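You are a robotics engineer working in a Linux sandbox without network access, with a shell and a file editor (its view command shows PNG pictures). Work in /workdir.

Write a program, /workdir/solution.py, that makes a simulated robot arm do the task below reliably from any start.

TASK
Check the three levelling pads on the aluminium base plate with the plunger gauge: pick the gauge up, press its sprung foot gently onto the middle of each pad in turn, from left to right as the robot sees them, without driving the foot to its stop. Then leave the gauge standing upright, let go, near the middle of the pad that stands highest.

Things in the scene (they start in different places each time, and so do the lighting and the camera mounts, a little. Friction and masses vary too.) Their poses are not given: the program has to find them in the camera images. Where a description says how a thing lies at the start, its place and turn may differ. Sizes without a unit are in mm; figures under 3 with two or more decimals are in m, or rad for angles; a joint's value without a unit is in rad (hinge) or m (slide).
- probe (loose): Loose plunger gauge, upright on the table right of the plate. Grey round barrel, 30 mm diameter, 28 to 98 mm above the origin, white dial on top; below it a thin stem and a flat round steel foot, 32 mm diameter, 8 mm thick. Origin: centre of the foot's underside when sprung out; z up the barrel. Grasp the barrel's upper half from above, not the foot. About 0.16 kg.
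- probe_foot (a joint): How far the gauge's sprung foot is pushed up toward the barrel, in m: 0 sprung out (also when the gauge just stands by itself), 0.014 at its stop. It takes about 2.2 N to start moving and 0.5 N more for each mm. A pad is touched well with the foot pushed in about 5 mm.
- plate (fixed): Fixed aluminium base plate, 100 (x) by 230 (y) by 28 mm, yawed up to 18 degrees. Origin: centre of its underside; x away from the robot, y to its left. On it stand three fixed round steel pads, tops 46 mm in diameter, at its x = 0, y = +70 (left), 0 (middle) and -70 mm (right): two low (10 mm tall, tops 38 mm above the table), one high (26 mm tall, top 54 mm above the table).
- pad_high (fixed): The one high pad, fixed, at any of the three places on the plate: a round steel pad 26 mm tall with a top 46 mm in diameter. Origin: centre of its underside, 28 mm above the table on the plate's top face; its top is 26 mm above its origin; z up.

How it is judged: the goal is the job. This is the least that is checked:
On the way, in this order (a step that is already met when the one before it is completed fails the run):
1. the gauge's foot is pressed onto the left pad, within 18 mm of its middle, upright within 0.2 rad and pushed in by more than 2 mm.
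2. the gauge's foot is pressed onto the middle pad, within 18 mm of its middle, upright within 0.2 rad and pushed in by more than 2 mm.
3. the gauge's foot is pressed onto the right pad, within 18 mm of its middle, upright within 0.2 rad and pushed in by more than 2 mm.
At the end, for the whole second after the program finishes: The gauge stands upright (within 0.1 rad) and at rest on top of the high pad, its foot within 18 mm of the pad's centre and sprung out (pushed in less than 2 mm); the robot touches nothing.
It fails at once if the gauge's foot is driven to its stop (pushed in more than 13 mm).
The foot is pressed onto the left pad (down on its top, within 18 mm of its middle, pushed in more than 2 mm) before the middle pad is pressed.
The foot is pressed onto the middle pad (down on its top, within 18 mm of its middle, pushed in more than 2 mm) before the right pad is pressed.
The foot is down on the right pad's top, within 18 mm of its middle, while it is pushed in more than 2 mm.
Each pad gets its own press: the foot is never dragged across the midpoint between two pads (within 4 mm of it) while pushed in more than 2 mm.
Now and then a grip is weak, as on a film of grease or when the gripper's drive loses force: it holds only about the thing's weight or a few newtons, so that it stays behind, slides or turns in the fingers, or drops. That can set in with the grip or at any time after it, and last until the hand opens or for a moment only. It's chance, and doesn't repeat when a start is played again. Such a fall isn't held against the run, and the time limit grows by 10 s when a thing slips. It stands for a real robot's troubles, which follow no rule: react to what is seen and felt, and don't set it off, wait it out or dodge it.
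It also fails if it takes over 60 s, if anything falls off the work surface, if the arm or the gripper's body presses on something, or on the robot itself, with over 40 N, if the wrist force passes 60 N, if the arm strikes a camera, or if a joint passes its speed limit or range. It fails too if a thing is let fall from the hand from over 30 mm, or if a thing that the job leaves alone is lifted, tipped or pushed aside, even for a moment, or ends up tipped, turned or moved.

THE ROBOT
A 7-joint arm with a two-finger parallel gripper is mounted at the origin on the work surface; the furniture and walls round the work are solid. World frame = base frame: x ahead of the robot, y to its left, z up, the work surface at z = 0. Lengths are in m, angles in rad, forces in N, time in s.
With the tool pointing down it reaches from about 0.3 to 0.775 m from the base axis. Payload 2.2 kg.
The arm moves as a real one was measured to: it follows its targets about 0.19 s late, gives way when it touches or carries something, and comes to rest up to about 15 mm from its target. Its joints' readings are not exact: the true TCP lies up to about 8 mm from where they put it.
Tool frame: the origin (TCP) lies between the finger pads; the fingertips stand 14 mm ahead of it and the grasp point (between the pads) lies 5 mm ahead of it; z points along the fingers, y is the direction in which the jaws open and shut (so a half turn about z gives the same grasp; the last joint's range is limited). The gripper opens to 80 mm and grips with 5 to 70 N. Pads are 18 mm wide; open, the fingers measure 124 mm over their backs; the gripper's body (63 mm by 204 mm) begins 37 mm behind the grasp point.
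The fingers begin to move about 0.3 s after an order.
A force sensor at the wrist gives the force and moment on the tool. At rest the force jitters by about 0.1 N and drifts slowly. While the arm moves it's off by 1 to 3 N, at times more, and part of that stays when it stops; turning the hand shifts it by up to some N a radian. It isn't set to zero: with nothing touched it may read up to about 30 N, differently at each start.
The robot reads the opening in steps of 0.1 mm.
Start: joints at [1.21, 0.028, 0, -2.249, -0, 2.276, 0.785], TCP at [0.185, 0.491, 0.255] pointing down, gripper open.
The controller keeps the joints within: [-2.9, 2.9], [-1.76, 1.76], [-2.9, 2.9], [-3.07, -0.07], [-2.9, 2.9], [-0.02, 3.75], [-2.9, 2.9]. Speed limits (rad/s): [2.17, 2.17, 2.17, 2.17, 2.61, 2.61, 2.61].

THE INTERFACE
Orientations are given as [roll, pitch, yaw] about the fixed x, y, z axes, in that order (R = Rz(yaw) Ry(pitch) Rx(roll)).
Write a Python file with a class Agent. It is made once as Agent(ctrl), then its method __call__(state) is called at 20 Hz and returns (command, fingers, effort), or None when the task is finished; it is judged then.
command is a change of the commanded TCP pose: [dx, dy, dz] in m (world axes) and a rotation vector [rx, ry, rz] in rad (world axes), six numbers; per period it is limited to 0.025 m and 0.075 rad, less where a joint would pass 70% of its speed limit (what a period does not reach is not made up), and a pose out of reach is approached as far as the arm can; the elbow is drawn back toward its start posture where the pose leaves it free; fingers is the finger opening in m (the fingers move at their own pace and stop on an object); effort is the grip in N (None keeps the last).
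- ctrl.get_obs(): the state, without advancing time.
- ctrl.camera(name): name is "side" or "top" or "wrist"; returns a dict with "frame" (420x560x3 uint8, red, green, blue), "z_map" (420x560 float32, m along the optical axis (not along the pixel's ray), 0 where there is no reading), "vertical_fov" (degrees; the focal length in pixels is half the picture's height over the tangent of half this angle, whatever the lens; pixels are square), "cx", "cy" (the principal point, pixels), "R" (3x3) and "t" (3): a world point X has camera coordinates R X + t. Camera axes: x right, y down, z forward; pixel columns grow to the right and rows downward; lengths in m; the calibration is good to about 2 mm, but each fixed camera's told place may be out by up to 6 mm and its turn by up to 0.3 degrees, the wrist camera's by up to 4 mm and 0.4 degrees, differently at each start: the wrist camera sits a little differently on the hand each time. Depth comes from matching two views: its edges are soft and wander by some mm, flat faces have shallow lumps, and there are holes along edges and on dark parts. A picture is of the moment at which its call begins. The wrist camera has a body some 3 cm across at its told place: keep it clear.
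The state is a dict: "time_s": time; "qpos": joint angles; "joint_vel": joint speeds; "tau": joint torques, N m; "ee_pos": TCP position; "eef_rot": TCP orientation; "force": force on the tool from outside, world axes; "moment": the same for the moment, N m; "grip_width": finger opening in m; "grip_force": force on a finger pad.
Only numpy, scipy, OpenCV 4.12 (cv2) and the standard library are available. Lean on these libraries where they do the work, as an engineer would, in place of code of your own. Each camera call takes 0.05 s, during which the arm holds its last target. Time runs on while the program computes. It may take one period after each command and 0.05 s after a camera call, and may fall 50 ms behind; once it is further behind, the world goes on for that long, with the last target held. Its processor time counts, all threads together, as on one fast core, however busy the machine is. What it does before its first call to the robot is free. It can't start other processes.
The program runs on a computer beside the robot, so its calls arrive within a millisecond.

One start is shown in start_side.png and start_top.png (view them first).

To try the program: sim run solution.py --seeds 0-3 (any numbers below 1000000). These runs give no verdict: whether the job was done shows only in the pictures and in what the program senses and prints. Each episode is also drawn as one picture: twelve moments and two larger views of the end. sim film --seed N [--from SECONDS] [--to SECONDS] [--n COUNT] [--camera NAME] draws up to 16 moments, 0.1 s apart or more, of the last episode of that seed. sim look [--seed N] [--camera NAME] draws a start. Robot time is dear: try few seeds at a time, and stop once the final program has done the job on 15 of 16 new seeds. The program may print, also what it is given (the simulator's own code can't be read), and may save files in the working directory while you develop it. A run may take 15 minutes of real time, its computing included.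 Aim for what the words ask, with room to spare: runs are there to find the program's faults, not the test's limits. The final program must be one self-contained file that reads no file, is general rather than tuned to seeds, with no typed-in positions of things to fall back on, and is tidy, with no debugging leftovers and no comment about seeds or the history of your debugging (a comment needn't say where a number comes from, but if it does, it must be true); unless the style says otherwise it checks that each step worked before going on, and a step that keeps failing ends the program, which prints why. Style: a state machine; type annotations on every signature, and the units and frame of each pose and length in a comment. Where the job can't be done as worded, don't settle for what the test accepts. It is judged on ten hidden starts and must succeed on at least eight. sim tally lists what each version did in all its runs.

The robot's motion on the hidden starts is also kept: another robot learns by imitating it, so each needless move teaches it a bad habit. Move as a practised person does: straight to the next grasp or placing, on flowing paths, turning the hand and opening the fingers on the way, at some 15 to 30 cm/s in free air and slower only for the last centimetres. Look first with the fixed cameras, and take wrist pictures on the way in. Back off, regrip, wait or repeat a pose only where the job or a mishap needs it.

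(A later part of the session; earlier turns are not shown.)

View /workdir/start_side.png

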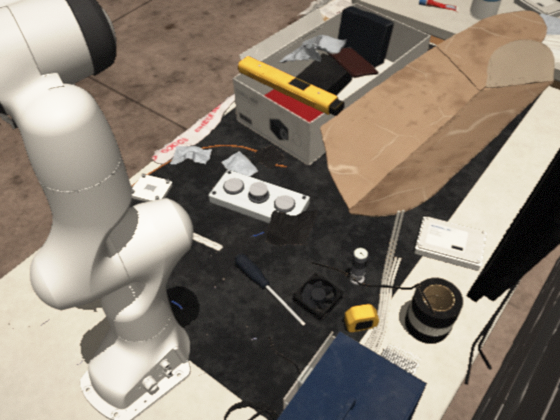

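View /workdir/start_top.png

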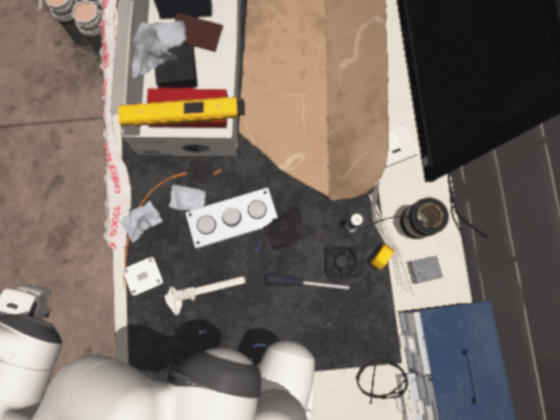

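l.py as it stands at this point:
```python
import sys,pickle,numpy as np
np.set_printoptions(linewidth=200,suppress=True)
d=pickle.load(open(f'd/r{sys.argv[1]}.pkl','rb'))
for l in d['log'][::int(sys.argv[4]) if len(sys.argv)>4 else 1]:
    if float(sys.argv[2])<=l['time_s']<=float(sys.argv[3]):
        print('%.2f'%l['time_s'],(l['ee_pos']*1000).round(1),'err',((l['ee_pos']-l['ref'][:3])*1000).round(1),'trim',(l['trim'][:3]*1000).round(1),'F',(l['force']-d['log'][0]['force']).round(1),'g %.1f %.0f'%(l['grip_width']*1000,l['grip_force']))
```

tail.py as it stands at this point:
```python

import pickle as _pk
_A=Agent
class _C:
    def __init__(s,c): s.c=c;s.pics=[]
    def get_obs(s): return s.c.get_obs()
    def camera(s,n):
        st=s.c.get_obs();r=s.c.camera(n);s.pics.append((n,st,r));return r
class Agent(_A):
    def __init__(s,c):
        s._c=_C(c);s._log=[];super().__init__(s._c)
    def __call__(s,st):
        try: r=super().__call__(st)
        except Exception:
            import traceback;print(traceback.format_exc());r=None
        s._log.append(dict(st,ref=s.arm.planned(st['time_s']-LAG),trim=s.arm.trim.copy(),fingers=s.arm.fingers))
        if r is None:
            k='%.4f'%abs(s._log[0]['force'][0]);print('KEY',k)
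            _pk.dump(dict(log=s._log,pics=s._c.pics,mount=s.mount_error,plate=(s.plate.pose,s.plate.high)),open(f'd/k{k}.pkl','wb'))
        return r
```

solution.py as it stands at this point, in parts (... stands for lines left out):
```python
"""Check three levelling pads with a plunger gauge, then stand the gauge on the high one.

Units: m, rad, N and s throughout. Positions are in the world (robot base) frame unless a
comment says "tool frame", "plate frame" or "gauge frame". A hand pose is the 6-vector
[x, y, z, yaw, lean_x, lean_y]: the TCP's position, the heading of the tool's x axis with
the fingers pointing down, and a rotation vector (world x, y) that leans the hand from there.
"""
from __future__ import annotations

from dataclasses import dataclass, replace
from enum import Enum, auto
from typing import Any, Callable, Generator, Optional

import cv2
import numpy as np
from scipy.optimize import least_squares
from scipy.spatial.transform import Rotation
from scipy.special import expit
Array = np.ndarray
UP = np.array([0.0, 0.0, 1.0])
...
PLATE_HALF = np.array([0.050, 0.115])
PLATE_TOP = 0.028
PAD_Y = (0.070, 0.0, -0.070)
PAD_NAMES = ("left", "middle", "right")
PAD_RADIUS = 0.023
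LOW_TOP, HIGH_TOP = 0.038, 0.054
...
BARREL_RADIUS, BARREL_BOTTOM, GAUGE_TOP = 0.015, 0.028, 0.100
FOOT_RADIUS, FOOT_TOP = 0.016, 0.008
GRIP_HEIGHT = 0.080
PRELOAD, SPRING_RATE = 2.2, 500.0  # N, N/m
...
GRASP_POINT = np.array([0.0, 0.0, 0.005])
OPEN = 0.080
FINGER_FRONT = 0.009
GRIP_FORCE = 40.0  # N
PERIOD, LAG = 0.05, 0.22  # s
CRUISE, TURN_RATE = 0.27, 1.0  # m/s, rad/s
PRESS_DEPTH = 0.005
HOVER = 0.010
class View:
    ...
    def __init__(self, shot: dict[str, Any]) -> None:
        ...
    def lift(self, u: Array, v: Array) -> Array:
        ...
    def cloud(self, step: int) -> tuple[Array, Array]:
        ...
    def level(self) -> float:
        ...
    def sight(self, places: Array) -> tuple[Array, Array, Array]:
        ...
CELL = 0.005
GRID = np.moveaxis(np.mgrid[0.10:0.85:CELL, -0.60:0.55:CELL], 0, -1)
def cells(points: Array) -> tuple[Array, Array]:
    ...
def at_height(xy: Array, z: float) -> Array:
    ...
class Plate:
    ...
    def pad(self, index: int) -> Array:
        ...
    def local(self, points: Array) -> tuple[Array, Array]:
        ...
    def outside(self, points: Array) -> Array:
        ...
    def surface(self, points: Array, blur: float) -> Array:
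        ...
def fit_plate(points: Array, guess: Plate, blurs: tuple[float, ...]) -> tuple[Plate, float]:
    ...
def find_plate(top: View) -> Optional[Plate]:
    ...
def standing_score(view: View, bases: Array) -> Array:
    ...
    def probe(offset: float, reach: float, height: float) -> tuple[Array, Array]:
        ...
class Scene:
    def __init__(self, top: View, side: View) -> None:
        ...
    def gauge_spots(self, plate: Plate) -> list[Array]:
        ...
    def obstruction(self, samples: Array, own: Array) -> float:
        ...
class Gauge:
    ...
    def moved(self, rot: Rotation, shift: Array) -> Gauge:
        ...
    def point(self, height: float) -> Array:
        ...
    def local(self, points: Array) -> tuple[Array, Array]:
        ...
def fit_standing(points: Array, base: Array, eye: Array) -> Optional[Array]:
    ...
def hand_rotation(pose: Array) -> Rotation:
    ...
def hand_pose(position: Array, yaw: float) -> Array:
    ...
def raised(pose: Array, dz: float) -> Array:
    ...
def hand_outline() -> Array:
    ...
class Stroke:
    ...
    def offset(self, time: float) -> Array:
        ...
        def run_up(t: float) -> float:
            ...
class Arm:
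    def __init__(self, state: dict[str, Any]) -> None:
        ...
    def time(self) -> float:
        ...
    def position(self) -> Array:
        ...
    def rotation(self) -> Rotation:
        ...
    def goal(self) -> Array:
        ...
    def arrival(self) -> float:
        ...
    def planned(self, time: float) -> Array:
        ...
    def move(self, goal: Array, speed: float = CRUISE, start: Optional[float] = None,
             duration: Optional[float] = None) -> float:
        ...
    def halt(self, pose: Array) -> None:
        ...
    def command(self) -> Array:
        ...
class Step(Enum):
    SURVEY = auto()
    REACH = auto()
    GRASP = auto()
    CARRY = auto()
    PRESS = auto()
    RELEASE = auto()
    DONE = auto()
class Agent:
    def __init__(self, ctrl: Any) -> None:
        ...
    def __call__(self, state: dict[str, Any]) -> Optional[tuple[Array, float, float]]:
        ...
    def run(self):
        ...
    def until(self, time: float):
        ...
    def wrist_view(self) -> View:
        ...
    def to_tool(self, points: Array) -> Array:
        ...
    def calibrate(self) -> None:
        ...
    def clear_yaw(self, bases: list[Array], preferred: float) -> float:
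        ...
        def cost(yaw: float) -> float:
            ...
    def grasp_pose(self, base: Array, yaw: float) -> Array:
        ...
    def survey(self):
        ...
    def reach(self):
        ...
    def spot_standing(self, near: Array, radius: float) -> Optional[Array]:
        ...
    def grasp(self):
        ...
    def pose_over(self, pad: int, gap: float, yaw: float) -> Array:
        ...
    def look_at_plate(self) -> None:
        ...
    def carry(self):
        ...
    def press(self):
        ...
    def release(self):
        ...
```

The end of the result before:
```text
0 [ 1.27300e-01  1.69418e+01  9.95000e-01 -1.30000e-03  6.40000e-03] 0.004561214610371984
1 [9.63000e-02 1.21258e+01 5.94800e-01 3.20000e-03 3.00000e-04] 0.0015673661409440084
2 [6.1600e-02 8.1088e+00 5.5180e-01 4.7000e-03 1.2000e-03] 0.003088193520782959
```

```bash
cd /workdir; cat > solution.py <<'E'
"""Check three levelling pads with a plunger gauge, then stand the gauge on the high one.

The program is a state machine (see Step and Agent). The fixed cameras give a first idea of
where things are; wrist pictures taken on the way refine it and watch the gauge in the hand.

Units are m, rad, N and s. Positions and directions are in the world (robot base) frame
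unless a comment names the tool, plate or gauge frame. A hand pose is the 6-vector
[x, y, z, yaw, lean_x, lean_y]: the TCP's position, the heading of the tool's x axis (the
camera's side) with the fingers pointing down, and a rotation vector about the world's x and
y axes that leans the hand from there.
"""
from __future__ import annotations

from collections import Counter
from dataclasses import dataclass
from enum import Enum, auto
from typing import Any, Callable, Generator, Optional

import cv2
import numpy as np
from scipy.optimize import least_squares
from scipy.spatial import cKDTree
from scipy.spatial.transform import Rotation
from scipy.special import expit

Array = np.ndarray
UP = np.array([0.0, 0.0, 1.0])

# Plate frame (m): origin at the centre of the underside, y along the row of pads.
PLATE_HALF = (0.050, 0.115)
PLATE_TOP, LOW_TOP, HIGH_TOP = 0.028, 0.038, 0.054
PAD_Y = (0.070, 0.0, -0.070)
PAD_NAMES = ("left", "middle", "right")
PAD_RADIUS = 0.023

# Gauge frame (m): origin under the sprung-out foot, z up the barrel.
BARREL_RADIUS = 0.015
GAUGE_TOP = 0.100
GRIP_HEIGHT = 0.080
GROOVES_HEIGHT, GROOVE_PITCH, GROOVE_COUNT = 0.073, 0.004, 6  # the barrel's dark rings
PRELOAD, SPRING_RATE = 2.2, 500.0  # N, N/m

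# Tool frame (m).
GRASP_POINT = np.array([0.0, 0.0, 0.005])
FINGER_FRONT = 0.009  # x of the finger pads' faces on the camera's side
OPEN = 0.080
GRIP_FORCE = 40.0  # N

PERIOD, LAG = 0.05, 0.24  # s: control period, and how late the arm follows
CRUISE, TURN_RATE = 0.27, 1.0  # m/s, rad/s
MIN_REACH = 0.34  # m from the base axis that long moves keep to
PRESS_DEPTH = 0.005  # m the foot is pushed in
HOVER = 0.010  # m between foot and pad where the slow approach begins
SLIP = 0.003  # m the gauge must move in the fingers to count as slipping
MAX_TRIES = 4  # times a step may fail before the program gives up

# Map of the work surface: GRID[i, j] is the x, y (m) of a cell.
CELL = 0.005
GRID = np.moveaxis(np.mgrid[0.10:0.85:CELL, -0.60:0.55:CELL], 0, -1)


# ------------------------------------------------------------------ seeing

def unit(vectors: Array) -> Array:
    """Vectors scaled to length one."""
    return vectors / (np.linalg.norm(vectors, axis=-1, keepdims=True) + 1e-12)


def cells(points: Array) -> tuple[Array, Array]:
    """GRID indices of points (m)."""
    index = np.rint((points[..., :2] - GRID[0, 0]) / CELL).astype(int)
    index = np.clip(index, 0, np.array(GRID.shape[:2]) - 1)
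    return index[..., 0], index[..., 1]


def at_height(points: Array, z: float) -> Array:
    """The points' x and y at height z (m)."""
    return np.concatenate([points[..., :2], np.full(points.shape[:-1] + (1,), z)], -1)


class View:
    """One picture with its depth and its camera's pose."""

    def __init__(self, shot: dict[str, Any]) -> None:
        self.depth = shot["z_map"]  # m along the optical axis
        self.grey = cv2.cvtColor(shot["frame"], cv2.COLOR_RGB2GRAY)
        self.rot = np.asarray(shot["R"])  # world axes to camera axes
        self.eye = -self.rot.T @ np.asarray(shot["t"])  # m, the camera's place
        self.focal = self.depth.shape[0] / 2 / np.tan(np.radians(shot["vertical_fov"]) / 2)
        self.cx, self.cy = shot["cx"], shot["cy"]

    def lift(self, u: Array, v: Array) -> Array:
        """The points (m) seen at pixel columns u and rows v."""
        z = self.depth[v, u]
        local = np.stack([(u - self.cx) / self.focal * z, (v - self.cy) / self.focal * z, z], -1)
        return local @ self.rot + self.eye

    def pixels(self, step: int) -> tuple[Array, Array]:
        """Columns and rows of every step-th pixel that has a depth."""
        v, u = np.nonzero(self.depth[::step, ::step] > 0)
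        return u * step, v * step

    def cloud(self, step: int) -> Array:
        """The points (m) seen at every step-th pixel."""
        return self.lift(*self.pixels(step))

    def table_height(self) -> float:
        """The z (m) at which this picture puts the table."""
        points = self.cloud(5)
        z = points[(np.hypot(points[:, 0], points[:, 1]) < 0.65) & (points[:, 0] > 0.2), 2]
        table = 0.0
        for band in (0.018, 0.006):
            near = z[abs(z - table) < band]
            table = float(np.median(near)) if len(near) > 50 else table
        return table

    def sight(self, places: Array) -> tuple[Array, Array, Array]:
        """Look toward places (m): the points seen, how far (m) behind the places they lie
        (nan without a reading), and their brightness."""
        local = (places - self.eye) @ self.rot.T
        z = np.maximum(local[..., 2], 1e-3)
        u = np.rint(local[..., 0] / z * self.focal + self.cx).astype(int)
        v = np.rint(local[..., 1] / z * self.focal + self.cy).astype(int)
        inside = (u >= 0) & (u < self.depth.shape[1]) & (v >= 0) & (v < self.depth.shape[0])
        u, v = u * inside, v * inside
        behind = np.where(inside & (self.depth[v, u] > 0), self.depth[v, u] - z, np.nan)
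        return self.lift(u, v), behind, self.grey[v, u]


@dataclass
class Plate:
    """The base plate with its pads."""

    pose: Array  # x (m), y (m), yaw (rad), z (m) of its origin
    high: int  # index of the high pad, from the left

    def pad(self, index: int) -> Array:
        """Centre (m) of a pad's top."""
        x, y, yaw, z = self.pose
        top = HIGH_TOP if index == self.high else LOW_TOP
        return np.array([x - np.sin(yaw) * PAD_Y[index], y + np.cos(yaw) * PAD_Y[index], z + top])

    def local(self, points: Array) -> tuple[Array, Array]:
        """x and y (m, plate frame) of points."""
        x, y, yaw, _ = self.pose
        dx, dy = points[..., 0] - x, points[..., 1] - y
        return np.cos(yaw) * dx + np.sin(yaw) * dy, np.cos(yaw) * dy - np.sin(yaw) * dx

    def outside(self, points: Array) -> Array:
        """How far (m) points lie outside the plate's outline; negative within it."""
        x, y = self.local(points)
        return np.maximum(abs(x) - PLATE_HALF[0], abs(y) - PLATE_HALF[1])

    def relief(self, points: Array, blur: float = 1e-4) -> Array:
        """Height (m) of plate and pads above the table at points, edges softened by blur (m)."""
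        x, y = self.local(points)
        z = PLATE_TOP * expit(-self.outside(points) / blur)
        for index, pad_y in enumerate(PAD_Y):
            rise = (HIGH_TOP if index == self.high else LOW_TOP) - PLATE_TOP
            z = z + rise * expit((PAD_RADIUS - np.hypot(x, y - pad_y)) / blur)
        return z


def fit_plate(points: Array, guess: Plate, blurs: tuple[float, ...]) -> tuple[Plate, float]:
    """Fit the plate's relief to points (m); also returns the share of them it explains."""
    points = points[(guess.outside(points) < 0.015) & (points[:, 2] < guess.pose[3] + HIGH_TOP + 0.012)]
    if len(points) < 1000:
        return guess, 0.0
    points = points[::1 + len(points) // 2000]

    def misfit(pose: Array, blur: float) -> Array:
        return points[:, 2] - pose[3] - Plate(pose, guess.high).relief(points, blur)

    pose = guess.pose
    for blur in blurs:
        pose = least_squares(misfit, pose, args=(blur,), loss="soft_l1", f_scale=0.002,
                             x_scale=[1, 1, 10, 1], max_nfev=6).x
    return Plate(pose, guess.high), float(np.mean(abs(misfit(pose, blurs[-1])) < 0.005))


def find_plate(top: View) -> Optional[Plate]:
    """Find the plate as a bright raised rectangle, then the high pad by the best fit."""
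    u, v = top.pixels(1)
    points, grey = top.lift(u, v), top.grey[v, u]
    table_grey = np.median(grey[abs(points[:, 2]) < 0.01])
    raised = (points[:, 2] > PLATE_TOP - 0.01) & (points[:, 2] < HIGH_TOP + 0.01)
    mask = np.zeros(GRID.shape[:2], np.float32)
    mask[cells(points[raised & (grey > 1.3 * table_grey)])] = 1
    window = np.moveaxis(np.mgrid[-28:29, -28:29], 0, -1) * CELL
    matches = []
    for yaw in np.radians(np.arange(-20, 21, 4)):
        edge = Plate(np.array([0, 0, yaw, 0]), 0).outside(window)
        kernel = np.select([edge < 0, edge < 0.016], [1, -1]) / np.sum(edge < 0)
        _, score, _, (j, i) = cv2.minMaxLoc(cv2.filter2D(mask, -1, kernel.astype(np.float32)))
        matches.append((score, *GRID[i, j], yaw, 0.0))
    score, *pose = max(matches)
    if score < 0.5:
        return None
    fits = [fit_plate(points, Plate(np.array(pose), high), (0.002,)) for high in range(3)]
    return max(fits, key=lambda fit: fit[1])[0]


@dataclass
class Gauge:
    """The gauge's pose, in the world frame unless said otherwise."""

    origin: Array  # m
    axis: Array  # unit vector from foot to dial

    @property
    def upright(self) -> bool:
        return bool(self.axis[2] > 0.97)

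    def point(self, height: float) -> Array:
        """The point (m) on the axis at a height (m, gauge frame)."""
        return self.origin + height * self.axis

    def local(self, points: Array) -> tuple[Array, Array]:
        """Distance from the axis and height (m, gauge frame) of points."""
        offset = points - self.origin
        height = offset @ self.axis
        return np.linalg.norm(offset - height[:, None] * self.axis, axis=1), height

    def facing(self, eye: Array) -> Array:
        """Unit vector square to the axis, from the barrel toward an eye (m)."""
        toward = eye - self.point(GROOVES_HEIGHT)
        return unit(toward - (toward @ self.axis) * self.axis)


def standing_score(view: View, bases: Array) -> Array:
    """How much a slim post with a white top seems to stand at each base (m): 1.5 for a gauge
    in full view, 0 where the view is blocked, negative where the space is seen empty."""
    axis = bases[:, None] + np.linspace(0.036, 0.096, 6)[:, None] * UP
    across = unit(np.cross(UP, bases - view.eye))[:, None]

    def probe(offset: float, radius: float, height: float) -> tuple[Array, Array]:
        """Beside the axis by offset (m): is something within radius and height (m), or nothing?"""
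        seen, behind, _ = view.sight(axis + offset * across)
        seen = seen - bases[:, None]
        near = (np.hypot(seen[..., 0], seen[..., 1]) < radius) & (seen[..., 2] > 0.02) & (seen[..., 2] < height)
        return near & (behind < 0.01), behind > 0.015

    too_wide = probe(0.028, 0.05, 0.135)[0] | probe(-0.028, 0.05, 0.135)[0]
    score = np.zeros(len(bases))
    for offset in (-0.006, 0.006):
        solid, empty = probe(offset, 0.022, 0.115)
        score += ((solid & ~too_wide).mean(1) - empty.mean(1)) / 2
    _, behind, grey = view.sight(bases + GAUGE_TOP * UP)
    white_top = (abs(behind) < 0.015) & (grey > 160)
    too_tall = abs(view.sight(bases + 0.13 * UP)[1]) < 0.012
    return score + 0.5 * white_top - too_tall


def fit_barrel(points: Array, guess: Gauge, eye: Array) -> Optional[Gauge]:
    """Fit the barrel's axis to points (m) seen from eye (m), leaving its place along the axis."""
    radius, height = guess.local(points)
    points = points[(radius < 0.028) & (height > 0.034) & (height < 0.092)]
    if len(points) < 60:
        return None
    points = points[::1 + len(points) // 500]
    front = guess.facing(eye)
    plane = np.array([front, np.cross(guess.axis, front)])
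    pivot = float(np.median(guess.local(points)[1]))

    def posed(change: Array) -> Gauge:
        """The guess shifted (m) and tipped (rad) across its axis."""
        axis = unit(guess.axis + change[2:] @ plane)
        return Gauge(guess.point(pivot) + change[:2] @ plane - pivot * axis, axis)

    shift = np.median((points - guess.origin) @ plane.T, axis=0) - [0.8 * BARREL_RADIUS, 0]
    fit = least_squares(lambda c: np.append(posed(c).local(points)[0] - BARREL_RADIUS, 0.01 * c[2:]),
                        [*shift, 0, 0], loss="cauchy", f_scale=0.001, x_scale=[1, 1, 30, 30], max_nfev=12)
    return posed(fit.x) if np.mean(abs(fit.fun) < 0.002) > 0.6 else None


def match_grooves(view: View, barrel: Gauge) -> Optional[Gauge]:
    """Slide a fitted barrel along its axis until its dark rings match the picture."""
    step = 0.00025  # m
    heights = GROOVES_HEIGHT + np.arange(-200, 201) * step
    line = barrel.origin + heights[:, None] * barrel.axis + BARREL_RADIUS * barrel.facing(view.eye)
    _, behind, grey = view.sight(line)
    shade = np.log(grey + 8.0).astype(np.float32)
    ripple = np.clip(shade - cv2.blur(shade[None], (round(GROOVE_PITCH / step), 1))[0], -0.4, 0.4)
    ripple[abs(np.nan_to_num(behind)) > 0.005] = 0
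    turns = np.arange(-64, 65) * step / GROOVE_PITCH
    pattern = -np.cos(2 * np.pi * (turns + (GROOVE_COUNT - 1) / 2)) * (abs(turns) < GROOVE_COUNT / 2)
    match = np.correlate(ripple, pattern, "same") / np.sum(pattern ** 2)
    best = int(match.argmax())
    likeness = match[best] * np.linalg.norm(pattern) / (np.linalg.norm(ripple[max(best - 48, 0):best + 49]) + 1e-6)
    if match[best] < 0.08 or likeness < 0.7:
        return None
    return Gauge(barrel.point(heights[best] - GROOVES_HEIGHT), barrel.axis)


def measure_gauge(view: View, points: Array, guess: Gauge) -> Optional[Gauge]:
    """The gauge's pose from a close picture and its points (m), if it lies near the guess."""
    barrel = fit_barrel(points, guess, view.eye)
    return barrel and match_grooves(view, barrel)


def find_fallen(view: View) -> Optional[Gauge]:
    """Find the gauge in any attitude: the barrel's surface normals meet on its axis."""
    v, u = np.mgrid[0:view.depth.shape[0]:3, 0:view.depth.shape[1]:3]
    view.depth = cv2.medianBlur(view.depth, 5)
    grid = view.lift(u, v)
    normals = unit(np.cross(grid[4:, 2:-2] - grid[:-4, 2:-2], grid[2:-2, 4:] - grid[2:-2, :-4]))
    points = grid[2:-2, 2:-2]
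    keep = (points[..., 2] > 0.012) & (points[..., 2] < 0.15) & (view.depth[v, u][2:-2, 2:-2] > 0.12)
    points = points[keep]
    centres = points - BARREL_RADIUS * normals[keep]
    if len(points) < 60:
        return None
    votes = cKDTree(centres).query_ball_point(centres, 0.003, return_length=True)
    for _ in range(8):
        centre = centres[votes.argmax()]
        distance = np.linalg.norm(centres - centre, axis=1)
        core = centres[(distance < 0.03) & (votes >= votes.max() / 3)]
        votes[distance < 0.02] = 0
        centre = core.mean(0)
        axis = np.linalg.svd(core - centre, full_matrices=False)[2][0]
        gauge = measure_gauge(view, points, Gauge(centre - 0.063 * axis, axis))
        if gauge is None:
            continue
        radius, height = gauge.local(points)
        beyond_rings = (height - GROOVES_HEIGHT)[abs(radius - BARREL_RADIUS) < 0.003]
        beyond_rings = beyond_rings[(abs(beyond_rings) > 0.028) & (abs(beyond_rings) < 0.044)]
        if np.sum(np.sign(beyond_rings)) > 0:  # the barrel's longer part leads to the foot
            gauge = Gauge(gauge.point(2 * GROOVES_HEIGHT), -gauge.axis)
        return gauge
    return None


class Scene:
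    """What the fixed cameras show of the work surface, as maps over GRID."""

    def __init__(self, top: View, side: View) -> None:
        self.top, self.side = top, side
        points = np.vstack([top.cloud(1), side.cloud(1)])
        points = points[points[:, 2] < 0.5]
        height = np.zeros(GRID.shape[:2])
        np.maximum.at(height, cells(points), points[:, 2])
        self.height = cv2.medianBlur(height.astype(np.float32), 3)  # m
        self.overhang = (self.height > GAUGE_TOP + 0.025) & (side.sight(at_height(GRID, 0.05))[1] > 0)
        tall = np.zeros(GRID.shape[:2])
        np.add.at(tall, cells(points[(points[:, 2] > 0.065) & (points[:, 2] < 0.125)]), 1)
        radius = np.hypot(*np.mgrid[-10:11, -10:11]) * CELL
        ring = (radius > 0.03) & (radius < 0.05)
        self.crowding = cv2.filter2D((tall > 1).astype(float), -1, ring / ring.sum())

    def gauge_spots(self, plate: Plate) -> list[Array]:
        """The likeliest places (m) of the gauge right of the plate, best first."""
        reach = np.linalg.norm(GRID, axis=-1)
        allowed = (reach > 0.3) & (reach < 0.7) & (GRID[..., 0] > 0.2) & (plate.local(GRID)[1] < -PLATE_HALF[1])
        score = -4 * self.crowding - 9 * ~allowed
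        for view in (self.top, self.side):
            layer = np.zeros(GRID.shape[:2], np.float32)
            layer[allowed] = standing_score(view, at_height(GRID[allowed], 0.0))
            score += cv2.blur(cv2.dilate(layer, np.ones((3, 3))), (3, 3))
        if score.max() < 1.6:  # not plainly seen, so probably under something; near places first
            score += self.top.sight(at_height(GRID, GAUGE_TOP))[1] < -0.025
            score -= 2 * np.maximum(reach - 0.55, 0)
        spots = []
        for _ in range(MAX_TRIES):
            best = GRID[np.unravel_index(score.argmax(), score.shape)]
            spots.append(at_height(best, 0.0))
            score[np.linalg.norm(GRID - best, axis=-1) < 0.10] = -np.inf
        return spots

    def forget(self, place: Array) -> None:
        """Take the gauge, found at place (m), off the map of obstacles."""
        self.height[(np.linalg.norm(GRID - place[:2], axis=-1) < 0.03) & ~self.overhang] = 0

    def obstruction(self, samples: Array) -> float:
        """How much sample points (m) run into the surroundings; overhangs count for little."""
        index = cells(samples)
        depth = np.clip(self.height[index] + 0.015 - samples[:, 2], 0, 0.02) / 0.02
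        return float(np.sum(depth * np.where(self.overhang[index], 0.1, 1.0)))

    def highest_between(self, start: Array, end: Array) -> float:
        """Height (m) of the tallest thing that the gauge is carried over from start to end (m)."""
        lane = np.linspace(start[:2], end[:2], 60)[:, None] + np.mgrid[-2:3, -2:3].reshape(2, -1).T * 0.012
        heights = self.height[cells(lane)]
        return float(heights[heights < GAUGE_TOP + 0.01].max(initial=0.0))


# ------------------------------------------------------------------ moving

def hand_rotation(pose: Array) -> Rotation:
    """Tool axes to world axes for a hand pose."""
    return Rotation.from_rotvec([pose[4], pose[5], 0]) * Rotation.from_euler("xyz", [np.pi, 0, pose[3]])


def shifted(pose: Array, shift: Array) -> Array:
    """A hand pose moved by shift (m)."""
    return pose + np.append(shift, np.zeros(3))


def pose_around(gauge: Gauge, held: Gauge, yaw: float) -> Array:
    """The hand pose at a yaw (rad) for which the gauge has the pose held (tool frame)."""
    pose = np.array([0.0, 0.0, 0.0, yaw, 0.0, 0.0])
    axis = hand_rotation(pose).apply(held.axis)
    pose[4:] = (unit(np.cross(axis, gauge.axis)) * np.arccos(np.clip(axis @ gauge.axis, -1, 1)))[:2]
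    return shifted(pose, gauge.origin - hand_rotation(pose).apply(held.origin))


def hold(slant: float) -> Gauge:
    """The gauge in the fingers (tool frame), its foot turned toward the camera by slant (rad)."""
    axis = -np.array([np.sin(slant), 0.0, np.cos(slant)])
    return Gauge(GRASP_POINT - GRIP_HEIGHT * axis, axis)


def hand_outline() -> Array:
    """Points (m, tool frame) to keep free: body, fingertips, camera, its line of sight, wrist."""
    body = np.mgrid[-0.04:0.041:0.02, -0.11:0.111:0.02, -0.032:-0.031]
    fingers = np.mgrid[-0.015:0.016:0.015, -0.065:0.066:0.013, 0.014:0.015]
    camera = np.mgrid[0.06:0.101:0.02, -0.02:0.021:0.02, -0.06:-0.059]
    wrist = np.mgrid[-0.06:0.061:0.06, -0.06:0.061:0.06, -0.25:-0.09:0.05]
    sight_line = np.linspace([0.02, 0, 0.03], [0.13, 0, -0.13], 16)
    return np.vstack([part.reshape(3, -1).T for part in (body, fingers, camera, wrist)] + [sight_line])


def yaw_range(place: Array) -> tuple[float, float]:
    """The hand's yaws (rad) that the last joint allows, with a margin, over a place (m)."""
    bearing = float(np.arctan2(place[1], place[0]))
    return bearing - 1.8, bearing + 3.35


@dataclass
class Stroke:
    """One smooth change of the hand pose. Strokes add up, so overlapping ones blend."""

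    start: float  # s
    duration: float  # s
    change: Array  # hand pose difference
    bow: Array  # hand pose difference by which its middle leaves the straight line

    def offset(self, time: float) -> Array:
        """The part of the change made by a time (s)."""
        ramp = min(0.5, self.duration / 2)

        def run_up(t: float) -> float:
            """Distance after t (s) of easing up to unit speed."""
            t = max(t, 0.0)
            return t - ramp / 2 if t > ramp else (t - ramp / np.pi * np.sin(np.pi * t / ramp)) / 2

        t, span = time - self.start, self.duration - ramp
        share = (run_up(t) - run_up(t - span)) / span
        return share * self.change + 4 * share * (1 - share) * self.bow


class Arm:
    """Plans the hand's path as strokes and turns it into commands."""

    def __init__(self, state: dict[str, Any]) -> None:
        self.state = state
        self.rest = np.array([*state["ee_pos"], state["eef_rot"][2], 0.0, 0.0])  # hand pose before the strokes
        self.strokes: list[Stroke] = []
        self.sent_position, self.sent_rotation = self.position.copy(), self.rotation
        self.trim = np.zeros(6)  # m, rad: integral correction for friction and load
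        self.trimming = np.ones(6)  # 0 on the axes along which the hand bears on something
        self.fingers = OPEN  # m

    @property
    def time(self) -> float:
        return self.state["time_s"]

    @property
    def position(self) -> Array:
        return np.asarray(self.state["ee_pos"])

    @property
    def rotation(self) -> Rotation:
        return Rotation.from_euler("xyz", self.state["eef_rot"])

    @property
    def goal(self) -> Array:
        """The hand pose once all strokes are done."""
        return self.rest + sum(stroke.change for stroke in self.strokes)

    def planned(self, time: float) -> Array:
        """The hand pose planned for a time (s)."""
        return self.rest + sum(stroke.offset(time) for stroke in self.strokes)

    def move(self, goal: Array, speed: float = CRUISE, duration: Optional[float] = None) -> float:
        """Start a stroke to a hand pose at speed (m/s) or within duration (s); returns its end time."""
        origin = self.goal
        change, bow = goal - origin, np.zeros(6)
        if np.linalg.norm(change[:2]) > 0.2:  # swing round the robot's base
            share = np.linspace(0.2, 0.8, 7)
            line = origin[:2] + share[:, None] * change[:2]
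            short = (MIN_REACH - np.linalg.norm(line, axis=1)) / (4 * share * (1 - share))
            bow[:2] = unit(line[3]) * max(0.0, short.max())
        if duration is None:
            travel = max(np.linalg.norm(change[:3]) / speed, np.linalg.norm(change[3:]) / TURN_RATE)
            duration = travel + float(np.clip(travel, 0.3, 0.5))
        self.strokes.append(Stroke(self.time, duration, change, bow))
        return self.time + duration

    def halt(self) -> None:
        """Drop the rest of the planned path."""
        self.rest, self.strokes = self.planned(self.time), []

    def command(self) -> Array:
        """The next change of the commanded pose (m, rad)."""
        due = np.mean([self.planned(self.time - LAG * late) for late in (0.5, 1.0, 1.5)], axis=0)
        ahead = self.planned(self.time + PERIOD)
        error = np.append(due[:3] - self.position, (hand_rotation(due) * self.rotation.inv()).as_rotvec())
        pace = np.linalg.norm((ahead - due) * [1, 1, 1, 0.2, 0.2, 0.2]) / (LAG + PERIOD)  # m/s
        gain = np.array([2.2, 2.2, 1.5, 2.0, 2.0, 2.0]) / (1 + (pace / 0.07) ** 2)  # 1/s
        limit = np.repeat([0.008, 0.06], 3)
        self.trim += gain * PERIOD * self.trimming * np.clip(error, -limit, limit)
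        self.trim = np.clip(self.trim, -4 * limit, 4 * limit)

        step = ahead[:3] + self.trim[:3] - self.sent_position
        turn = (Rotation.from_rotvec(self.trim[3:]) * hand_rotation(ahead) * self.sent_rotation.inv()).as_rotvec()
        step = unit(step) * min(np.linalg.norm(step), 0.018)
        turn = unit(turn) * min(np.linalg.norm(turn), 0.06)
        self.sent_position = self.sent_position + step
        self.sent_rotation = Rotation.from_rotvec(turn) * self.sent_rotation
        while self.strokes and self.strokes[0].start + self.strokes[0].duration < self.time - 2 * LAG:
            self.rest = self.rest + self.strokes.pop(0).change
        return np.append(step, turn)


# ------------------------------------------------------------------ the job

class Step(Enum):
    SURVEY = auto()  # find plate and gauge with the fixed cameras
    REACH = auto()  # bring the open hand round the gauge
    GRASP = auto()  # close the fingers
    CARRY = auto()  # take the gauge to just above the pad that is due
    PRESS = auto()  # push the foot in on that pad
    SET_DOWN = auto()  # stand the gauge on that pad and open the fingers
    WITHDRAW = auto()  # leave the gauge and check how it stands
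    REGRIP = auto()  # after a slip: take a fresh hold of the standing gauge
    SEARCH = auto()  # after a loss: look for the gauge
    DONE = auto()


Ticks = Generator[None, None, None]  # yields once per control period
Handler = Generator[None, None, Step]  # the same, then returns the next step


class GiveUp(Exception):
    """The job cannot be finished."""


class Agent:
    """The state machine: each Step has a handler of its name."""

    plate: Plate
    scene: Scene
    gauge: Gauge  # where the gauge was last seen

    def __init__(self, ctrl: Any) -> None:
        self.ctrl = ctrl
        self.arm = Arm(ctrl.get_obs())
        self.mount_error = np.zeros(3)  # m, tool frame: the wrist camera's told place less its true one
        self.spots: list[Array] = []  # m, places yet to be tried for the gauge
        self.held = hold(0.0)  # tool frame: the gauge as last seen in the fingers
        self.gripped: Optional[Gauge] = None  # tool frame: as first seen after closing them
        self.pressed = 0  # pads checked so far
        self.failures: Counter[str] = Counter()
        self.ticks = self.run()

    def __call__(self, state: dict[str, Any]) -> Optional[tuple[Array, float, float]]:
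        self.arm.state = state
        if next(self.ticks, Step.DONE) is Step.DONE:
            return None
        return self.arm.command(), self.arm.fingers, GRIP_FORCE

    def run(self) -> Ticks:
        """Go from step to step until the job is done or given up."""
        step = Step.SURVEY
        try:
            while step is not Step.DONE:
                self.say(step.name)
                step = yield from getattr(self, step.name.lower())()
        except GiveUp as reason:
            self.say(f"giving up: {reason}")

    def say(self, text: str) -> None:
        print(f"{self.arm.time:5.1f} s  {text}")

    def retry(self, trouble: str, step: Step) -> Step:
        """Count a failure and go on with step, unless it keeps happening."""
        self.failures[trouble] += 1
        if self.failures[trouble] >= MAX_TRIES:
            raise GiveUp(f"{trouble}, {MAX_TRIES} times")
        self.say(trouble)
        return step

    def until(self, time: float, done: Callable[[], bool] = lambda: False) -> Ticks:
        """Let the arm move on until a time (s), or until done."""
        while self.arm.time < time and not done():
            yield

    # ---- looking and feeling

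    def wrist_view(self) -> View:
        """A wrist picture, with the arm's state of the same moment."""
        self.arm.state = self.ctrl.get_obs()
        view = View(self.ctrl.camera("wrist"))
        view.eye = view.eye - self.arm.rotation.apply(self.mount_error)
        return view

    def to_tool(self, points: Array) -> Array:
        """World points in the tool frame (m)."""
        return (points - self.arm.position) @ self.arm.rotation.as_matrix()

    def in_tool(self, gauge: Gauge) -> Gauge:
        """A gauge pose in the tool frame."""
        return Gauge(self.to_tool(gauge.origin), self.arm.rotation.inv().apply(gauge.axis))

    def carried(self) -> Gauge:
        """Where the gauge is if it sits in the fingers as last seen."""
        rotation = self.arm.rotation
        return Gauge(self.arm.position + rotation.apply(self.held.origin), rotation.apply(self.held.axis))

    def scenery(self, view: View) -> Array:
        """The picture's points (m) without those of the fingers."""
        points = view.cloud(3)
        x, y, z = self.to_tool(points).T
        return points[(abs(x) > 0.02) | (z > 0.018) | (abs(y) < self.arm.state["grip_width"] / 2 - 0.002)]

    def calibrate(self) -> None:
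        """Measure the wrist camera's mounting error from where it sees the open fingers."""
        points = self.to_tool(self.wrist_view().cloud(2))
        points = points[(abs(points[:, 0]) < 0.02) & (points[:, 2] > 0) & (points[:, 2] < 0.008)]
        one, other = points[points[:, 1] > 0.03], points[points[:, 1] < -0.03]
        if min(len(one), len(other)) > 30:
            x = np.percentile(np.append(one[:, 0], other[:, 0]), 70) - FINGER_FRONT
            y = (np.percentile(one[:, 1], 8) + np.percentile(other[:, 1], 92)) / 2
            self.mount_error = np.clip([x, y, 0], -0.005, 0.005)

    def find_standing(self, view: View, near: Array, radius: float) -> Optional[Gauge]:
        """The gauge standing on table or plate within radius (m) of a place (m)."""
        steps = np.arange(-radius, radius + CELL / 2, CELL)
        bases = at_height(np.stack(np.meshgrid(steps, steps), -1).reshape(-1, 2) + near[:2], view.table_height())
        bases[:, 2] += self.plate.relief(bases)
        score = standing_score(view, bases)
        if score.max() < 0.3:
            return None
        best = bases[score.argmax()]
        peak = (score > score.max() - 0.01) & (np.linalg.norm(bases - best, axis=1) < 0.03)
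        barrel = fit_barrel(self.scenery(view), Gauge(np.median(bases[peak], axis=0), UP), view.eye)
        if barrel is None or not barrel.upright:
            return None
        barrel = match_grooves(view, barrel) or barrel
        return Gauge(barrel.point(0.05) - 0.05 * UP, UP)

    def look_ahead(self, radius: float) -> bool:
        """Update the pose of the gauge that the hand is reaching for; False if it is not seen."""
        view = self.wrist_view()
        if self.gauge.upright:
            seen = self.find_standing(view, self.gauge.origin, radius)
        else:
            seen = measure_gauge(view, self.scenery(view), self.gauge)
        self.gauge = seen or self.gauge
        return seen is not None

    def look_in_hand(self) -> bool:
        """Update the plate's pose and the gauge's seat in the fingers; False if the gauge is not seen."""
        view = self.wrist_view()
        points, expected = self.scenery(view), self.carried()
        if np.isfinite(view.sight(np.array([self.plate.pad(i) for i in range(3)]))[1]).sum() >= 2:
            plate, share = fit_plate(points[expected.local(points)[0] > 0.022], self.plate, (0.003, 0.001))
            if share > 0.7:
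                self.plate = plate
        seen = measure_gauge(view, points, expected)
        self.gauge = seen or expected
        if seen is not None:
            self.held = self.in_tool(seen)
            self.gripped = self.gripped or self.held
        return seen is not None

    def slipped(self) -> bool:
        """Whether the gauge has slid or turned in the fingers since they closed."""
        if self.gripped is None:
            return False
        moved = self.held.origin - self.gripped.origin
        return bool(abs(moved @ self.held.axis) > SLIP or np.linalg.norm(moved) > 4 * SLIP)

    def empty_handed(self) -> bool:
        return self.arm.state["grip_width"] < 1.5 * BARREL_RADIUS

    # ---- where to go

    @property
    def pad(self) -> int:
        """The pad that is due: each in turn, then the high one."""
        return self.pressed if self.pressed < 3 else self.plate.high

    def foot_gap(self) -> float:
        """Height (m) of the sprung-out foot above the due pad; negative when it is pushed in."""
        return float(self.carried().origin[2] - self.plate.pad(self.pad)[2])

    def off_centre(self) -> float:
        """Distance (m) of the foot from the due pad's middle."""
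        return float(np.linalg.norm((self.carried().origin - self.plate.pad(self.pad))[:2]))

    def pose_over_pad(self, gap: float, yaw: float) -> Array:
        """The hand pose at a yaw (rad) with the gauge upright, gap (m) above the due pad."""
        return pose_around(Gauge(self.plate.pad(self.pad) + gap * UP, UP), self.held, yaw)

    def clear_yaw(self, bases: list[Array], preferred: float) -> float:
        """The yaw (rad) near the preferred one that best keeps the hand clear of its surroundings
        with the gauge upright at each base (m). The camera stays on the robot's side, from where
        it can look under overhangs."""
        outline = hand_outline()
        highest = min(yaw_range(base)[1] for base in bases)

        def cost(yaw: float) -> float:
            pose = pose_around(Gauge(np.zeros(3), UP), self.held, yaw)
            samples = hand_rotation(pose).apply(outline) + pose[:3]
            return sum(self.scene.obstruction(samples + base) for base in bases) + 0.5 * abs(yaw - preferred)

        return float(min([*np.arange(1.3, highest, 0.1), np.clip(preferred, 1.3, highest)], key=cost))

    def plan_hold(self) -> float:
        """Choose how to hold the gauge and return the hand's yaw (rad). A fallen gauge is taken at
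        a slant, so that the hand leans only half-way over both to pick it up and to stand it up."""
        if self.gauge.upright:
            self.held = hold(0.0)
            return self.clear_yaw([self.gauge.origin], 2.4)
        self.held = hold(np.pi / 4)
        low, high = yaw_range(self.gauge.point(GRIP_HEIGHT))
        start = (low + high) / 2 - np.pi
        yaw = start + (np.arctan2(-self.gauge.axis[1], -self.gauge.axis[0]) - start) % (2 * np.pi)
        return float(np.clip(yaw, low - 0.2, high + 0.2))

    def grasp_pose(self, yaw: float) -> Array:
        """The hand pose at a yaw (rad) for closing on the gauge, fingertips off the table."""
        pose = pose_around(self.gauge, self.held, yaw)
        return pose if self.gauge.upright else shifted(pose, 0.003 * UP)

    # ---- the steps

    def survey(self) -> Handler:
        top, side = View(self.ctrl.camera("top")), View(self.ctrl.camera("side"))
        self.calibrate()
        for view in (top, side):
            view.eye = view.eye - view.table_height() * UP
        plate = find_plate(top)
        if plate is not None:
            self.plate, self.scene = plate, Scene(top, side)
            self.spots = self.scene.gauge_spots(plate)
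            self.gauge = Gauge(self.spots.pop(0), UP)
            self.scene.forget(self.gauge.origin)
        yield
        return self.retry("the plate is not in sight", Step.SURVEY) if plate is None else Step.REACH

    def reach(self) -> Handler:
        arm = self.arm
        yaw = self.plan_hold()
        # Coming in from the camera's side keeps the gauge in view all the way.
        side = 0.055 if self.gauge.upright else 0.0
        lead_in = np.array([side * np.cos(yaw), side * np.sin(yaw), 0.07])
        end = arm.move(shifted(self.grasp_pose(yaw), lead_in))
        yield from self.until(end - 0.3)
        while not self.look_ahead(0.12):
            if arm.time > end + 0.6:
                if not self.spots:
                    return self.retry("the gauge is not where it was seen", Step.SEARCH)
                self.gauge = Gauge(self.spots.pop(0), UP)
                return self.retry("the gauge is not where it was expected", Step.REACH)
            yield from self.until(arm.time + 0.15)
        self.spots = []
        self.scene.forget(self.gauge.origin)

        aside = np.linalg.norm((shifted(self.grasp_pose(yaw), lead_in) - arm.goal)[:2])
        if aside > 0.025 or not self.gauge.upright:  # line up before going down
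            if self.gauge.upright:
                yaw = self.plan_hold()
                lead_in[:2] = side * np.cos(yaw), side * np.sin(yaw)
            yield from self.until(max(end, arm.move(shifted(self.grasp_pose(yaw), lead_in))))
        end = arm.move(self.grasp_pose(yaw), speed=0.15)
        free_force = np.array(arm.state["force"])

        def blocked() -> bool:
            return bool(np.linalg.norm(arm.state["force"] - free_force) > 15)

        for before_end in (0.35, -0.05):
            yield from self.until(end - before_end, blocked)
            if self.look_ahead(0.01):
                arm.move(self.grasp_pose(yaw), duration=0.35)
        yield from self.until(end + 1.5, lambda: blocked() or np.linalg.norm(arm.position - arm.goal[:3]) < 0.006)
        if blocked():
            return self.retry("the hand ran into something", Step.SEARCH)
        return Step.GRASP

    def grasp(self) -> Handler:
        arm = self.arm
        arm.fingers = 0.0
        yield from self.until(arm.time + 1.5, lambda: arm.state["grip_width"] < 2 * BARREL_RADIUS + 0.003)
        arm.trimming[:] = 0
        yield from self.until(arm.time + 0.3, lambda: arm.state["grip_force"] > GRIP_FORCE / 2)
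        if self.empty_handed() or arm.state["grip_width"] > 2 * BARREL_RADIUS + 0.004:
            return self.retry("the fingers did not close on the barrel", Step.SEARCH)
        self.held, self.gripped = self.in_tool(self.gauge), None
        self.look_in_hand()
        return Step.CARRY

    def carry(self) -> Handler:
        arm = self.arm
        start, target = self.carried().origin, self.plate.pad(self.pad)
        yaw = arm.goal[3]
        if self.plate.outside(start) > 0 or not self.gauge.upright:
            yaw = self.clear_yaw([self.plate.pad(i) for i in range(3)], yaw)
            tallest = max(self.scene.highest_between(start, target), HIGH_TOP)
        else:
            tallest = self.plate.pose[3] + self.plate.relief(np.linspace(start, target, 20)).max()
        clearance = max(tallest, start[2]) + 0.022 - target[2]  # m above the due pad

        # Up; across as soon as the foot is well off its support; down as the crossing ends.
        height = self.pose_over_pad(clearance, yaw)[2]
        end = arm.move(shifted(arm.goal, (height - arm.goal[2]) * UP), speed=0.2)
        lift_off = max(arm.position[2] + PRESS_DEPTH + 0.001, height - (0.07 if self.gauge.upright else 0.02))
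        yield from self.until(end + 0.5, lambda: arm.position[2] > lift_off)
        arm.trimming[:] = 1
        self.look_in_hand()
        if self.empty_handed() or self.slipped():
            return self.retry("the gauge stayed behind", Step.SEARCH)
        end = arm.move(self.pose_over_pad(clearance, yaw))
        while arm.time < end - 0.25:
            yield from self.until(min(arm.time + 0.6, end - 0.25), self.empty_handed)
            self.look_in_hand()
            if self.empty_handed():
                return self.retry("the gauge fell", Step.SEARCH)
        end = arm.move(self.pose_over_pad(HOVER, yaw), speed=0.15)
        yield from self.until(end, self.empty_handed)
        self.look_in_hand()
        if self.empty_handed():
            return self.retry("the gauge fell", Step.SEARCH)
        arm.move(self.pose_over_pad(HOVER, yaw), duration=0.3)
        return Step.PRESS if self.pressed < 3 and not self.slipped() else Step.SET_DOWN

    def push_to(self, depth: float, speed: float) -> Generator[None, None, float]:
        """Lower the hand at up to speed (m/s) until the foot is pushed in by depth (m), as told
        by the hand's height or by the spring's force, whichever comes first; returns that force (N)."""
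        arm = self.arm
        arm.trimming[2] = 0
        deadline = arm.time + 4.0
        free = [arm.state["force"][2]]
        while True:
            gap = self.foot_gap()
            if gap > 0.002:
                free.append(arm.state["force"][2])
            else:
                arm.trimming[:2] = 0
            force = arm.state["force"][2] - np.median(free[-6:])
            to_go = depth + gap
            if force > PRELOAD + 1.0:
                to_go = min(to_go, depth + 0.002 - (force - PRELOAD) / SPRING_RATE)
            if to_go < 0.0005 or arm.time > deadline or self.empty_handed():
                return float(force)
            if not 0.002 < gap < HOVER or self.off_centre() < 0.006:
                arm.rest[2] -= PERIOD * np.clip(4.0 * to_go, 0.006, speed)
            yield

    def press(self) -> Handler:
        force = yield from self.push_to(PRESS_DEPTH, 0.035)
        yield from self.until(self.arm.time + 0.1)
        self.look_in_hand()
        if self.empty_handed():
            return self.retry("the gauge left the fingers", Step.SEARCH)
        if self.slipped():
            return self.retry("the gauge slid in the fingers", Step.SET_DOWN)
        pushed = -self.foot_gap()
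        if self.off_centre() > 0.012:
            return self.retry("the foot missed the pad's middle", Step.CARRY)
        if pushed < PRESS_DEPTH - 0.0015:
            return self.retry(f"the press on the {PAD_NAMES[self.pad]} pad was too light", Step.PRESS)
        self.say(f"{PAD_NAMES[self.pad]} pad checked: foot in {1000 * pushed:.1f} mm, {force:.1f} N, "
                 f"{1000 * self.off_centre():.1f} mm from the middle")
        last_pad = self.pad
        self.pressed += 1
        return Step.SET_DOWN if self.pad == last_pad else Step.CARRY

    def set_down(self) -> Handler:
        arm = self.arm
        pushed = -self.foot_gap()
        if pushed > 0.001:  # ease off; the arm gives way about as much as the foot does
            yield from self.until(arm.move(shifted(arm.goal, 2 * pushed * UP), duration=0.3))
        else:
            yield from self.push_to(0.0, 0.03)
        self.gauge = Gauge(at_height(self.carried().origin, self.plate.pad(self.pad)[2]), UP)
        if self.pressed < 3 and abs(self.held.axis[0]) < 0.4:
            return Step.REGRIP
        arm.fingers = OPEN
        yield from self.until(arm.time + 1.5, lambda: arm.state["grip_width"] > 0.05)
        return Step.WITHDRAW

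    def withdraw(self) -> Handler:
        arm = self.arm
        arm.trimming[:] = 1
        end = arm.move(shifted(arm.goal, arm.rotation.apply([0, 0, -0.06])), speed=0.2)
        yield from self.until(end + LAG)
        view = self.wrist_view()
        seen = measure_gauge(view, self.scenery(view), self.gauge)
        if seen is None or not seen.upright:
            return self.retry("the gauge is not standing where it was left", Step.SEARCH)
        self.gauge = seen
        miss = np.linalg.norm((seen.point(0.05) - self.plate.pad(self.pad))[:2])  # m
        if self.pressed < 3:
            return Step.REACH
        if miss > 0.012:
            return self.retry("the gauge stands off the pad's middle", Step.REACH)
        self.say(f"done: the gauge stands on the {PAD_NAMES[self.pad]} pad, {1000 * miss:.1f} mm from the middle")
        return Step.DONE

    def regrip(self) -> Handler:
        arm = self.arm
        arm.fingers = 0.055
        yield from self.until(arm.time + 1.0, lambda: arm.state["grip_width"] > 0.04)
        arm.trimming[:] = 1
        if not self.look_ahead(0.015):
            return self.retry("the gauge is not standing between the fingers", Step.SEARCH)
        self.held = hold(0.0)
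        yield from self.until(arm.move(self.grasp_pose(arm.goal[3]), speed=0.1) + LAG)
        return Step.GRASP

    def search(self) -> Handler:
        arm = self.arm
        arm.halt()
        arm.fingers = OPEN
        arm.trimming[:] = 1
        yield from self.until(arm.time + 1.0, lambda: arm.state["grip_width"] > 0.05)
        last = self.gauge.point(0.05)
        if self.look_ahead(0.03):
            return Step.REACH
        yield from self.until(arm.move(shifted(arm.goal, (0.22 - arm.goal[2]) * UP)) - 0.3)
        outward = unit(at_height(last, 0.0))
        for turn, ahead in ((0.0, 0.0), (0.35, 0.0), (0.0, 0.12), (-0.35, 0.0)):  # rad round the base, m from it
            reach = np.clip(np.linalg.norm(last[:2]) - 0.04 + ahead, MIN_REACH, 0.65)
            place = at_height(reach * Rotation.from_rotvec(turn * UP).apply(outward), 0.24)
            yield from self.until(arm.move(np.array([*place, min(2.6, yaw_range(place)[1]), 0, 0])) + LAG)
            view = self.wrist_view()
            seen = find_fallen(view) or self.find_standing(view, place, 0.18)
            if seen is not None:
                self.gauge = seen
                return Step.REACH
        raise GiveUp("the gauge is nowhere to be seen")
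E
cat > tail.py <<'E'

import pickle as _pk
_A=Agent
class _C:
    def __init__(s,c): s.c=c;s.pics=[]
    def get_obs(s): return s.c.get_obs()
    def camera(s,n):
        st=s.c.get_obs();r=s.c.camera(n);s.pics.append((n,st,r));return r
class Agent(_A):
    def __init__(s,c):
        s._c=_C(c);s._log=[];super().__init__(s._c)
    def look_in_hand(s):
        r=super().look_in_hand()
        print('      hand %.2f'%s.arm.time,r,(s.held.origin*1e3).round(1),s.held.axis.round(2),'plate',(s.plate.pose*1e3).round(1),'gap %.1f'%(s.foot_gap()*1e3),'g %.1f %.0f'%(s.arm.state['grip_width']*1e3,s.arm.state['grip_force']),'yaw %.2f'%s.arm.goal[3]);return r
    def look_ahead(s,rad):
        r=super().look_ahead(rad);print('      ahead %.2f'%s.arm.time,r,(s.gauge.origin*1e3).round(1),s.gauge.axis.round(2));return r
    def __call__(s,st):
        try: r=super().__call__(st)
        except Exception:
            import traceback;print(traceback.format_exc());r=None
        s._log.append(dict(st,ref=s.arm.planned(st['time_s']-LAG),trim=s.arm.trim.copy(),fingers=s.arm.fingers,gap=s.foot_gap(),foot=s.carried().origin))
        if r is None:
            k='%.4f'%abs(s._log[0]['force'][0]);print('KEY',k)
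            _pk.dump(dict(log=s._log,pics=s._c.pics,mount=s.mount_error,plate=(s.plate.pose,s.plate.high)),open(f'd/k{k}.pkl','wb'))
        return r
E
sed -i "s/'g %.1f %.0f'%(l\['grip_width'\]\*1000,l\['grip_force'\])/&,'gap %.1f'%(l.get('gap',0)*1e3)/" l.py
cat > t.py <<'E'
import glob,pickle,time
from solution import *
for fn in sorted(glob.glob('d/s*.pkl')):
    d=pickle.load(open(fn,'rb'));T,S=View(d['top']),View(d['side'])
    for v in T,S: v.eye=v.eye-v.table_height()*UP
    p=find_plate(T);sc=Scene(T,S);sp=sc.gauge_spots(p);sc.forget(sp[0])
    a=Agent.__new__(Agent);a.scene=sc;a.held=hold(0);y=a.clear_yaw([sp[0]],2.4)
    print(fn[3:5],p.high,p.pose.round(3),np.round(sp,3)[:3,:2].tolist(),round(y,2),round(a.clear_yaw([p.pad(i) for i in range(3)],y),2),round(sc.highest_between(sp[0],p.pad(0)),3))
d=pickle.load(open('d/r2.pkl','rb'))
for n,st,c in d['pics'][3:]:
    t=time.time();g=find_fallen(View(c));print(round(st['time_s'],1),g,round(time.time()-t,3))
E
python3 t.py
```

```text
00 1 [ 0.429  0.176 -0.211 -0.001] [[0.465, -0.27], [0.535, -0.19], [0.62, -0.25]] 1.3 1.3 0.089
01 0 [ 0.506  0.095  0.282 -0.002] [[0.33, -0.325], [0.445, -0.285], [0.34, -0.435]] 2.4 2.4 0.089
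02 1 [ 0.54   0.211 -0.166  0.001] [[0.395, -0.18], [0.5, -0.465], [0.345, -0.425]] 2.6 2.6 0.091
03 2 [ 0.459  0.109  0.103 -0.002] [[0.45, -0.16], [0.495, -0.47], [0.55, -0.25]] 2.7 2.7 0.09
04 0 [ 0.467  0.249 -0.158 -0.001] [[0.365, -0.32], [0.49, -0.475], [0.335, -0.43]] 1.3 1.3 0.089
05 1 [ 0.505  0.094 -0.077 -0.   ] [[0.48, -0.12], [0.49, -0.47], [0.34, -0.43]] 2.9 2.9 0.058
06 1 [ 0.444  0.193 -0.009 -0.001] [[0.48, -0.225], [0.58, -0.22], [0.495, -0.465]] 2.7 2.7 0.075
07 2 [ 0.452  0.056 -0.107 -0.   ] [[0.425, -0.175], [0.5, -0.465], [0.445, -0.285]] 2.6 2.6 0.089
08 1 [ 0.454  0.081  0.174 -0.   ] [[0.415, -0.285], [0.49, -0.48], [0.61, -0.26]] 2.7 2.7 0.089
09 0 [ 0.432  0.094  0.182 -0.001] [[0.445, -0.22], [0.5, -0.465], [0.415, -0.075]] 2.7 2.7 0.086
10 1 [ 0.444  0.059 -0.154 -0.   ] [[0.405, -0.225], [0.495, -0.46], [0.565, -0.225]] 2.8 2.8 0.086
11 2 [ 0.47   0.085 -0.211 -0.002] [[0.465, -0.135], [0.495, -0.465], [0.34, -0.425]] 2.9 2.9 0.069
12 0 [ 0.422  0.093 -0.124 -0.   ] [[0.49, -0.27], [0.535, -0.18], [0.5, -0.48]] 1.3 1.3 0.078
13 0 [ 0.538  0.064 -0.073 -0.   ] [[0.41, -0.17], [0.445, -0.29], [0.43, -0.415]] 2.8 2.8 0.091
14 1 [ 0.482  0.2    0.238 -0.001] [[0.51, -0.185], [0.445, -0.285], [0.5, -0.485]] 3.0 3.0 0.058
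15 1 [ 0.455  0.211 -0.181  0.   ] [[0.405, -0.24], [0.425, -0.405], [0.52, -0.245]] 2.7 2.7 0.089
16 0 [ 0.526  0.03  -0.046 -0.001] [[0.44, -0.265], [0.495, -0.475], [0.415, -0.085]] 2.7 2.5 0.054
17 2 [ 0.481  0.236  0.004 -0.001] [[0.32, -0.305], [0.49, -0.47], [0.44, -0.29]] 2.4 2.4 0.086
18 2 [ 0.475  0.255 -0.136  0.   ] [[0.405, -0.235], [0.49, -0.465], [0.42, -0.075]] 2.7 2.7 0.09
19 0 [ 0.424  0.259 -0.187 -0.   ] [[0.425, -0.195], [0.505, -0.465], [0.345, -0.425]] 2.7 2.7 0.089
20 1 [ 0.432  0.142  0.058 -0.003] [[0.405, -0.195], [0.495, -0.475], [0.45, -0.295]] 2.6 2.6 0.088
21 2 [ 0.523  0.167 -0.17   0.   ] [[0.41, -0.2], [0.455, -0.29], [0.415, -0.075]] 2.7 2.7 0.09
22 1 [ 0.477  0.014  0.127 -0.001] [[0.405, -0.21], [0.495, -0.47], [0.335, -0.43]] 2.8 2.8 0.092
23 2 [ 0.516  0.084 -0.14  -0.001] [[0.42, -0.155], [0.44, -0.295], [0.49, -0.47]] 2.4 2.4 0.089
3.0 None 0.052
4.0 Gauge(origin=array([ 0.39471658, -0.19313951,  0.00132331]), axis=array([0.00396609, 0.00785203, 0.99996131])) 0.02
4.4 Gauge(origin=array([ 0.39604965, -0.19237511,  0.00101359]), axis=array([-0.00180936,  0.00998533,  0.99994851])) 0.01
7.7 None 0.06
8.3 None 0.064
8.8 Gauge(origin=array([0.5509102 , 0.2680769 , 0.06238386]), axis=array([ 0.00573451, -0.01639757,  0.99984911])) 0.027
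10.9 Gauge(origin=array([0.55918105, 0.2733653 , 0.03539593]), axis=array([-0.00874345, -0.00583585,  0.99994475])) 0.033
11.3 Gauge(origin=array([0.56459868, 0.27445735, 0.0418915 ]), axis=array([-0.03105287, -0.0066066 ,  0.99949591])) 0.028
13.6 Gauge(origin=array([0.54440945, 0.20430219, 0.05204528]), axis=array([-0.02309899, -0.02571083,  0.99940252])) 0.032
14.1 Gauge(origin=array([0.54404616, 0.20251   , 0.05757182]), axis=array([-0.01616488, -0.03389875,  0.99929454])) 0.031
16.4 Gauge(origin=array([0.5323886 , 0.13719836, 0.03559147]), axis=array([-0.02156026, -0.03260331,  0.9992358 ])) 0.032
16.8 Gauge(origin=array([0.53874178, 0.13891807, 0.04146973]), axis=array([-0.03298109, -0.03881903,  0.99870182])) 0.032
18.9 Gauge(origin=array([0.54899274, 0.20567668, 0.05403006]), axis=array([-0.01961427, -0.02760228,  0.99942653])) 0.033
20.5 Gauge(origin=array([0.54888135, 0.20489108, 0.05545937]), axis=array([-0.0087334 ,  0.00381054,  0.9999546 ])) 0.03
```

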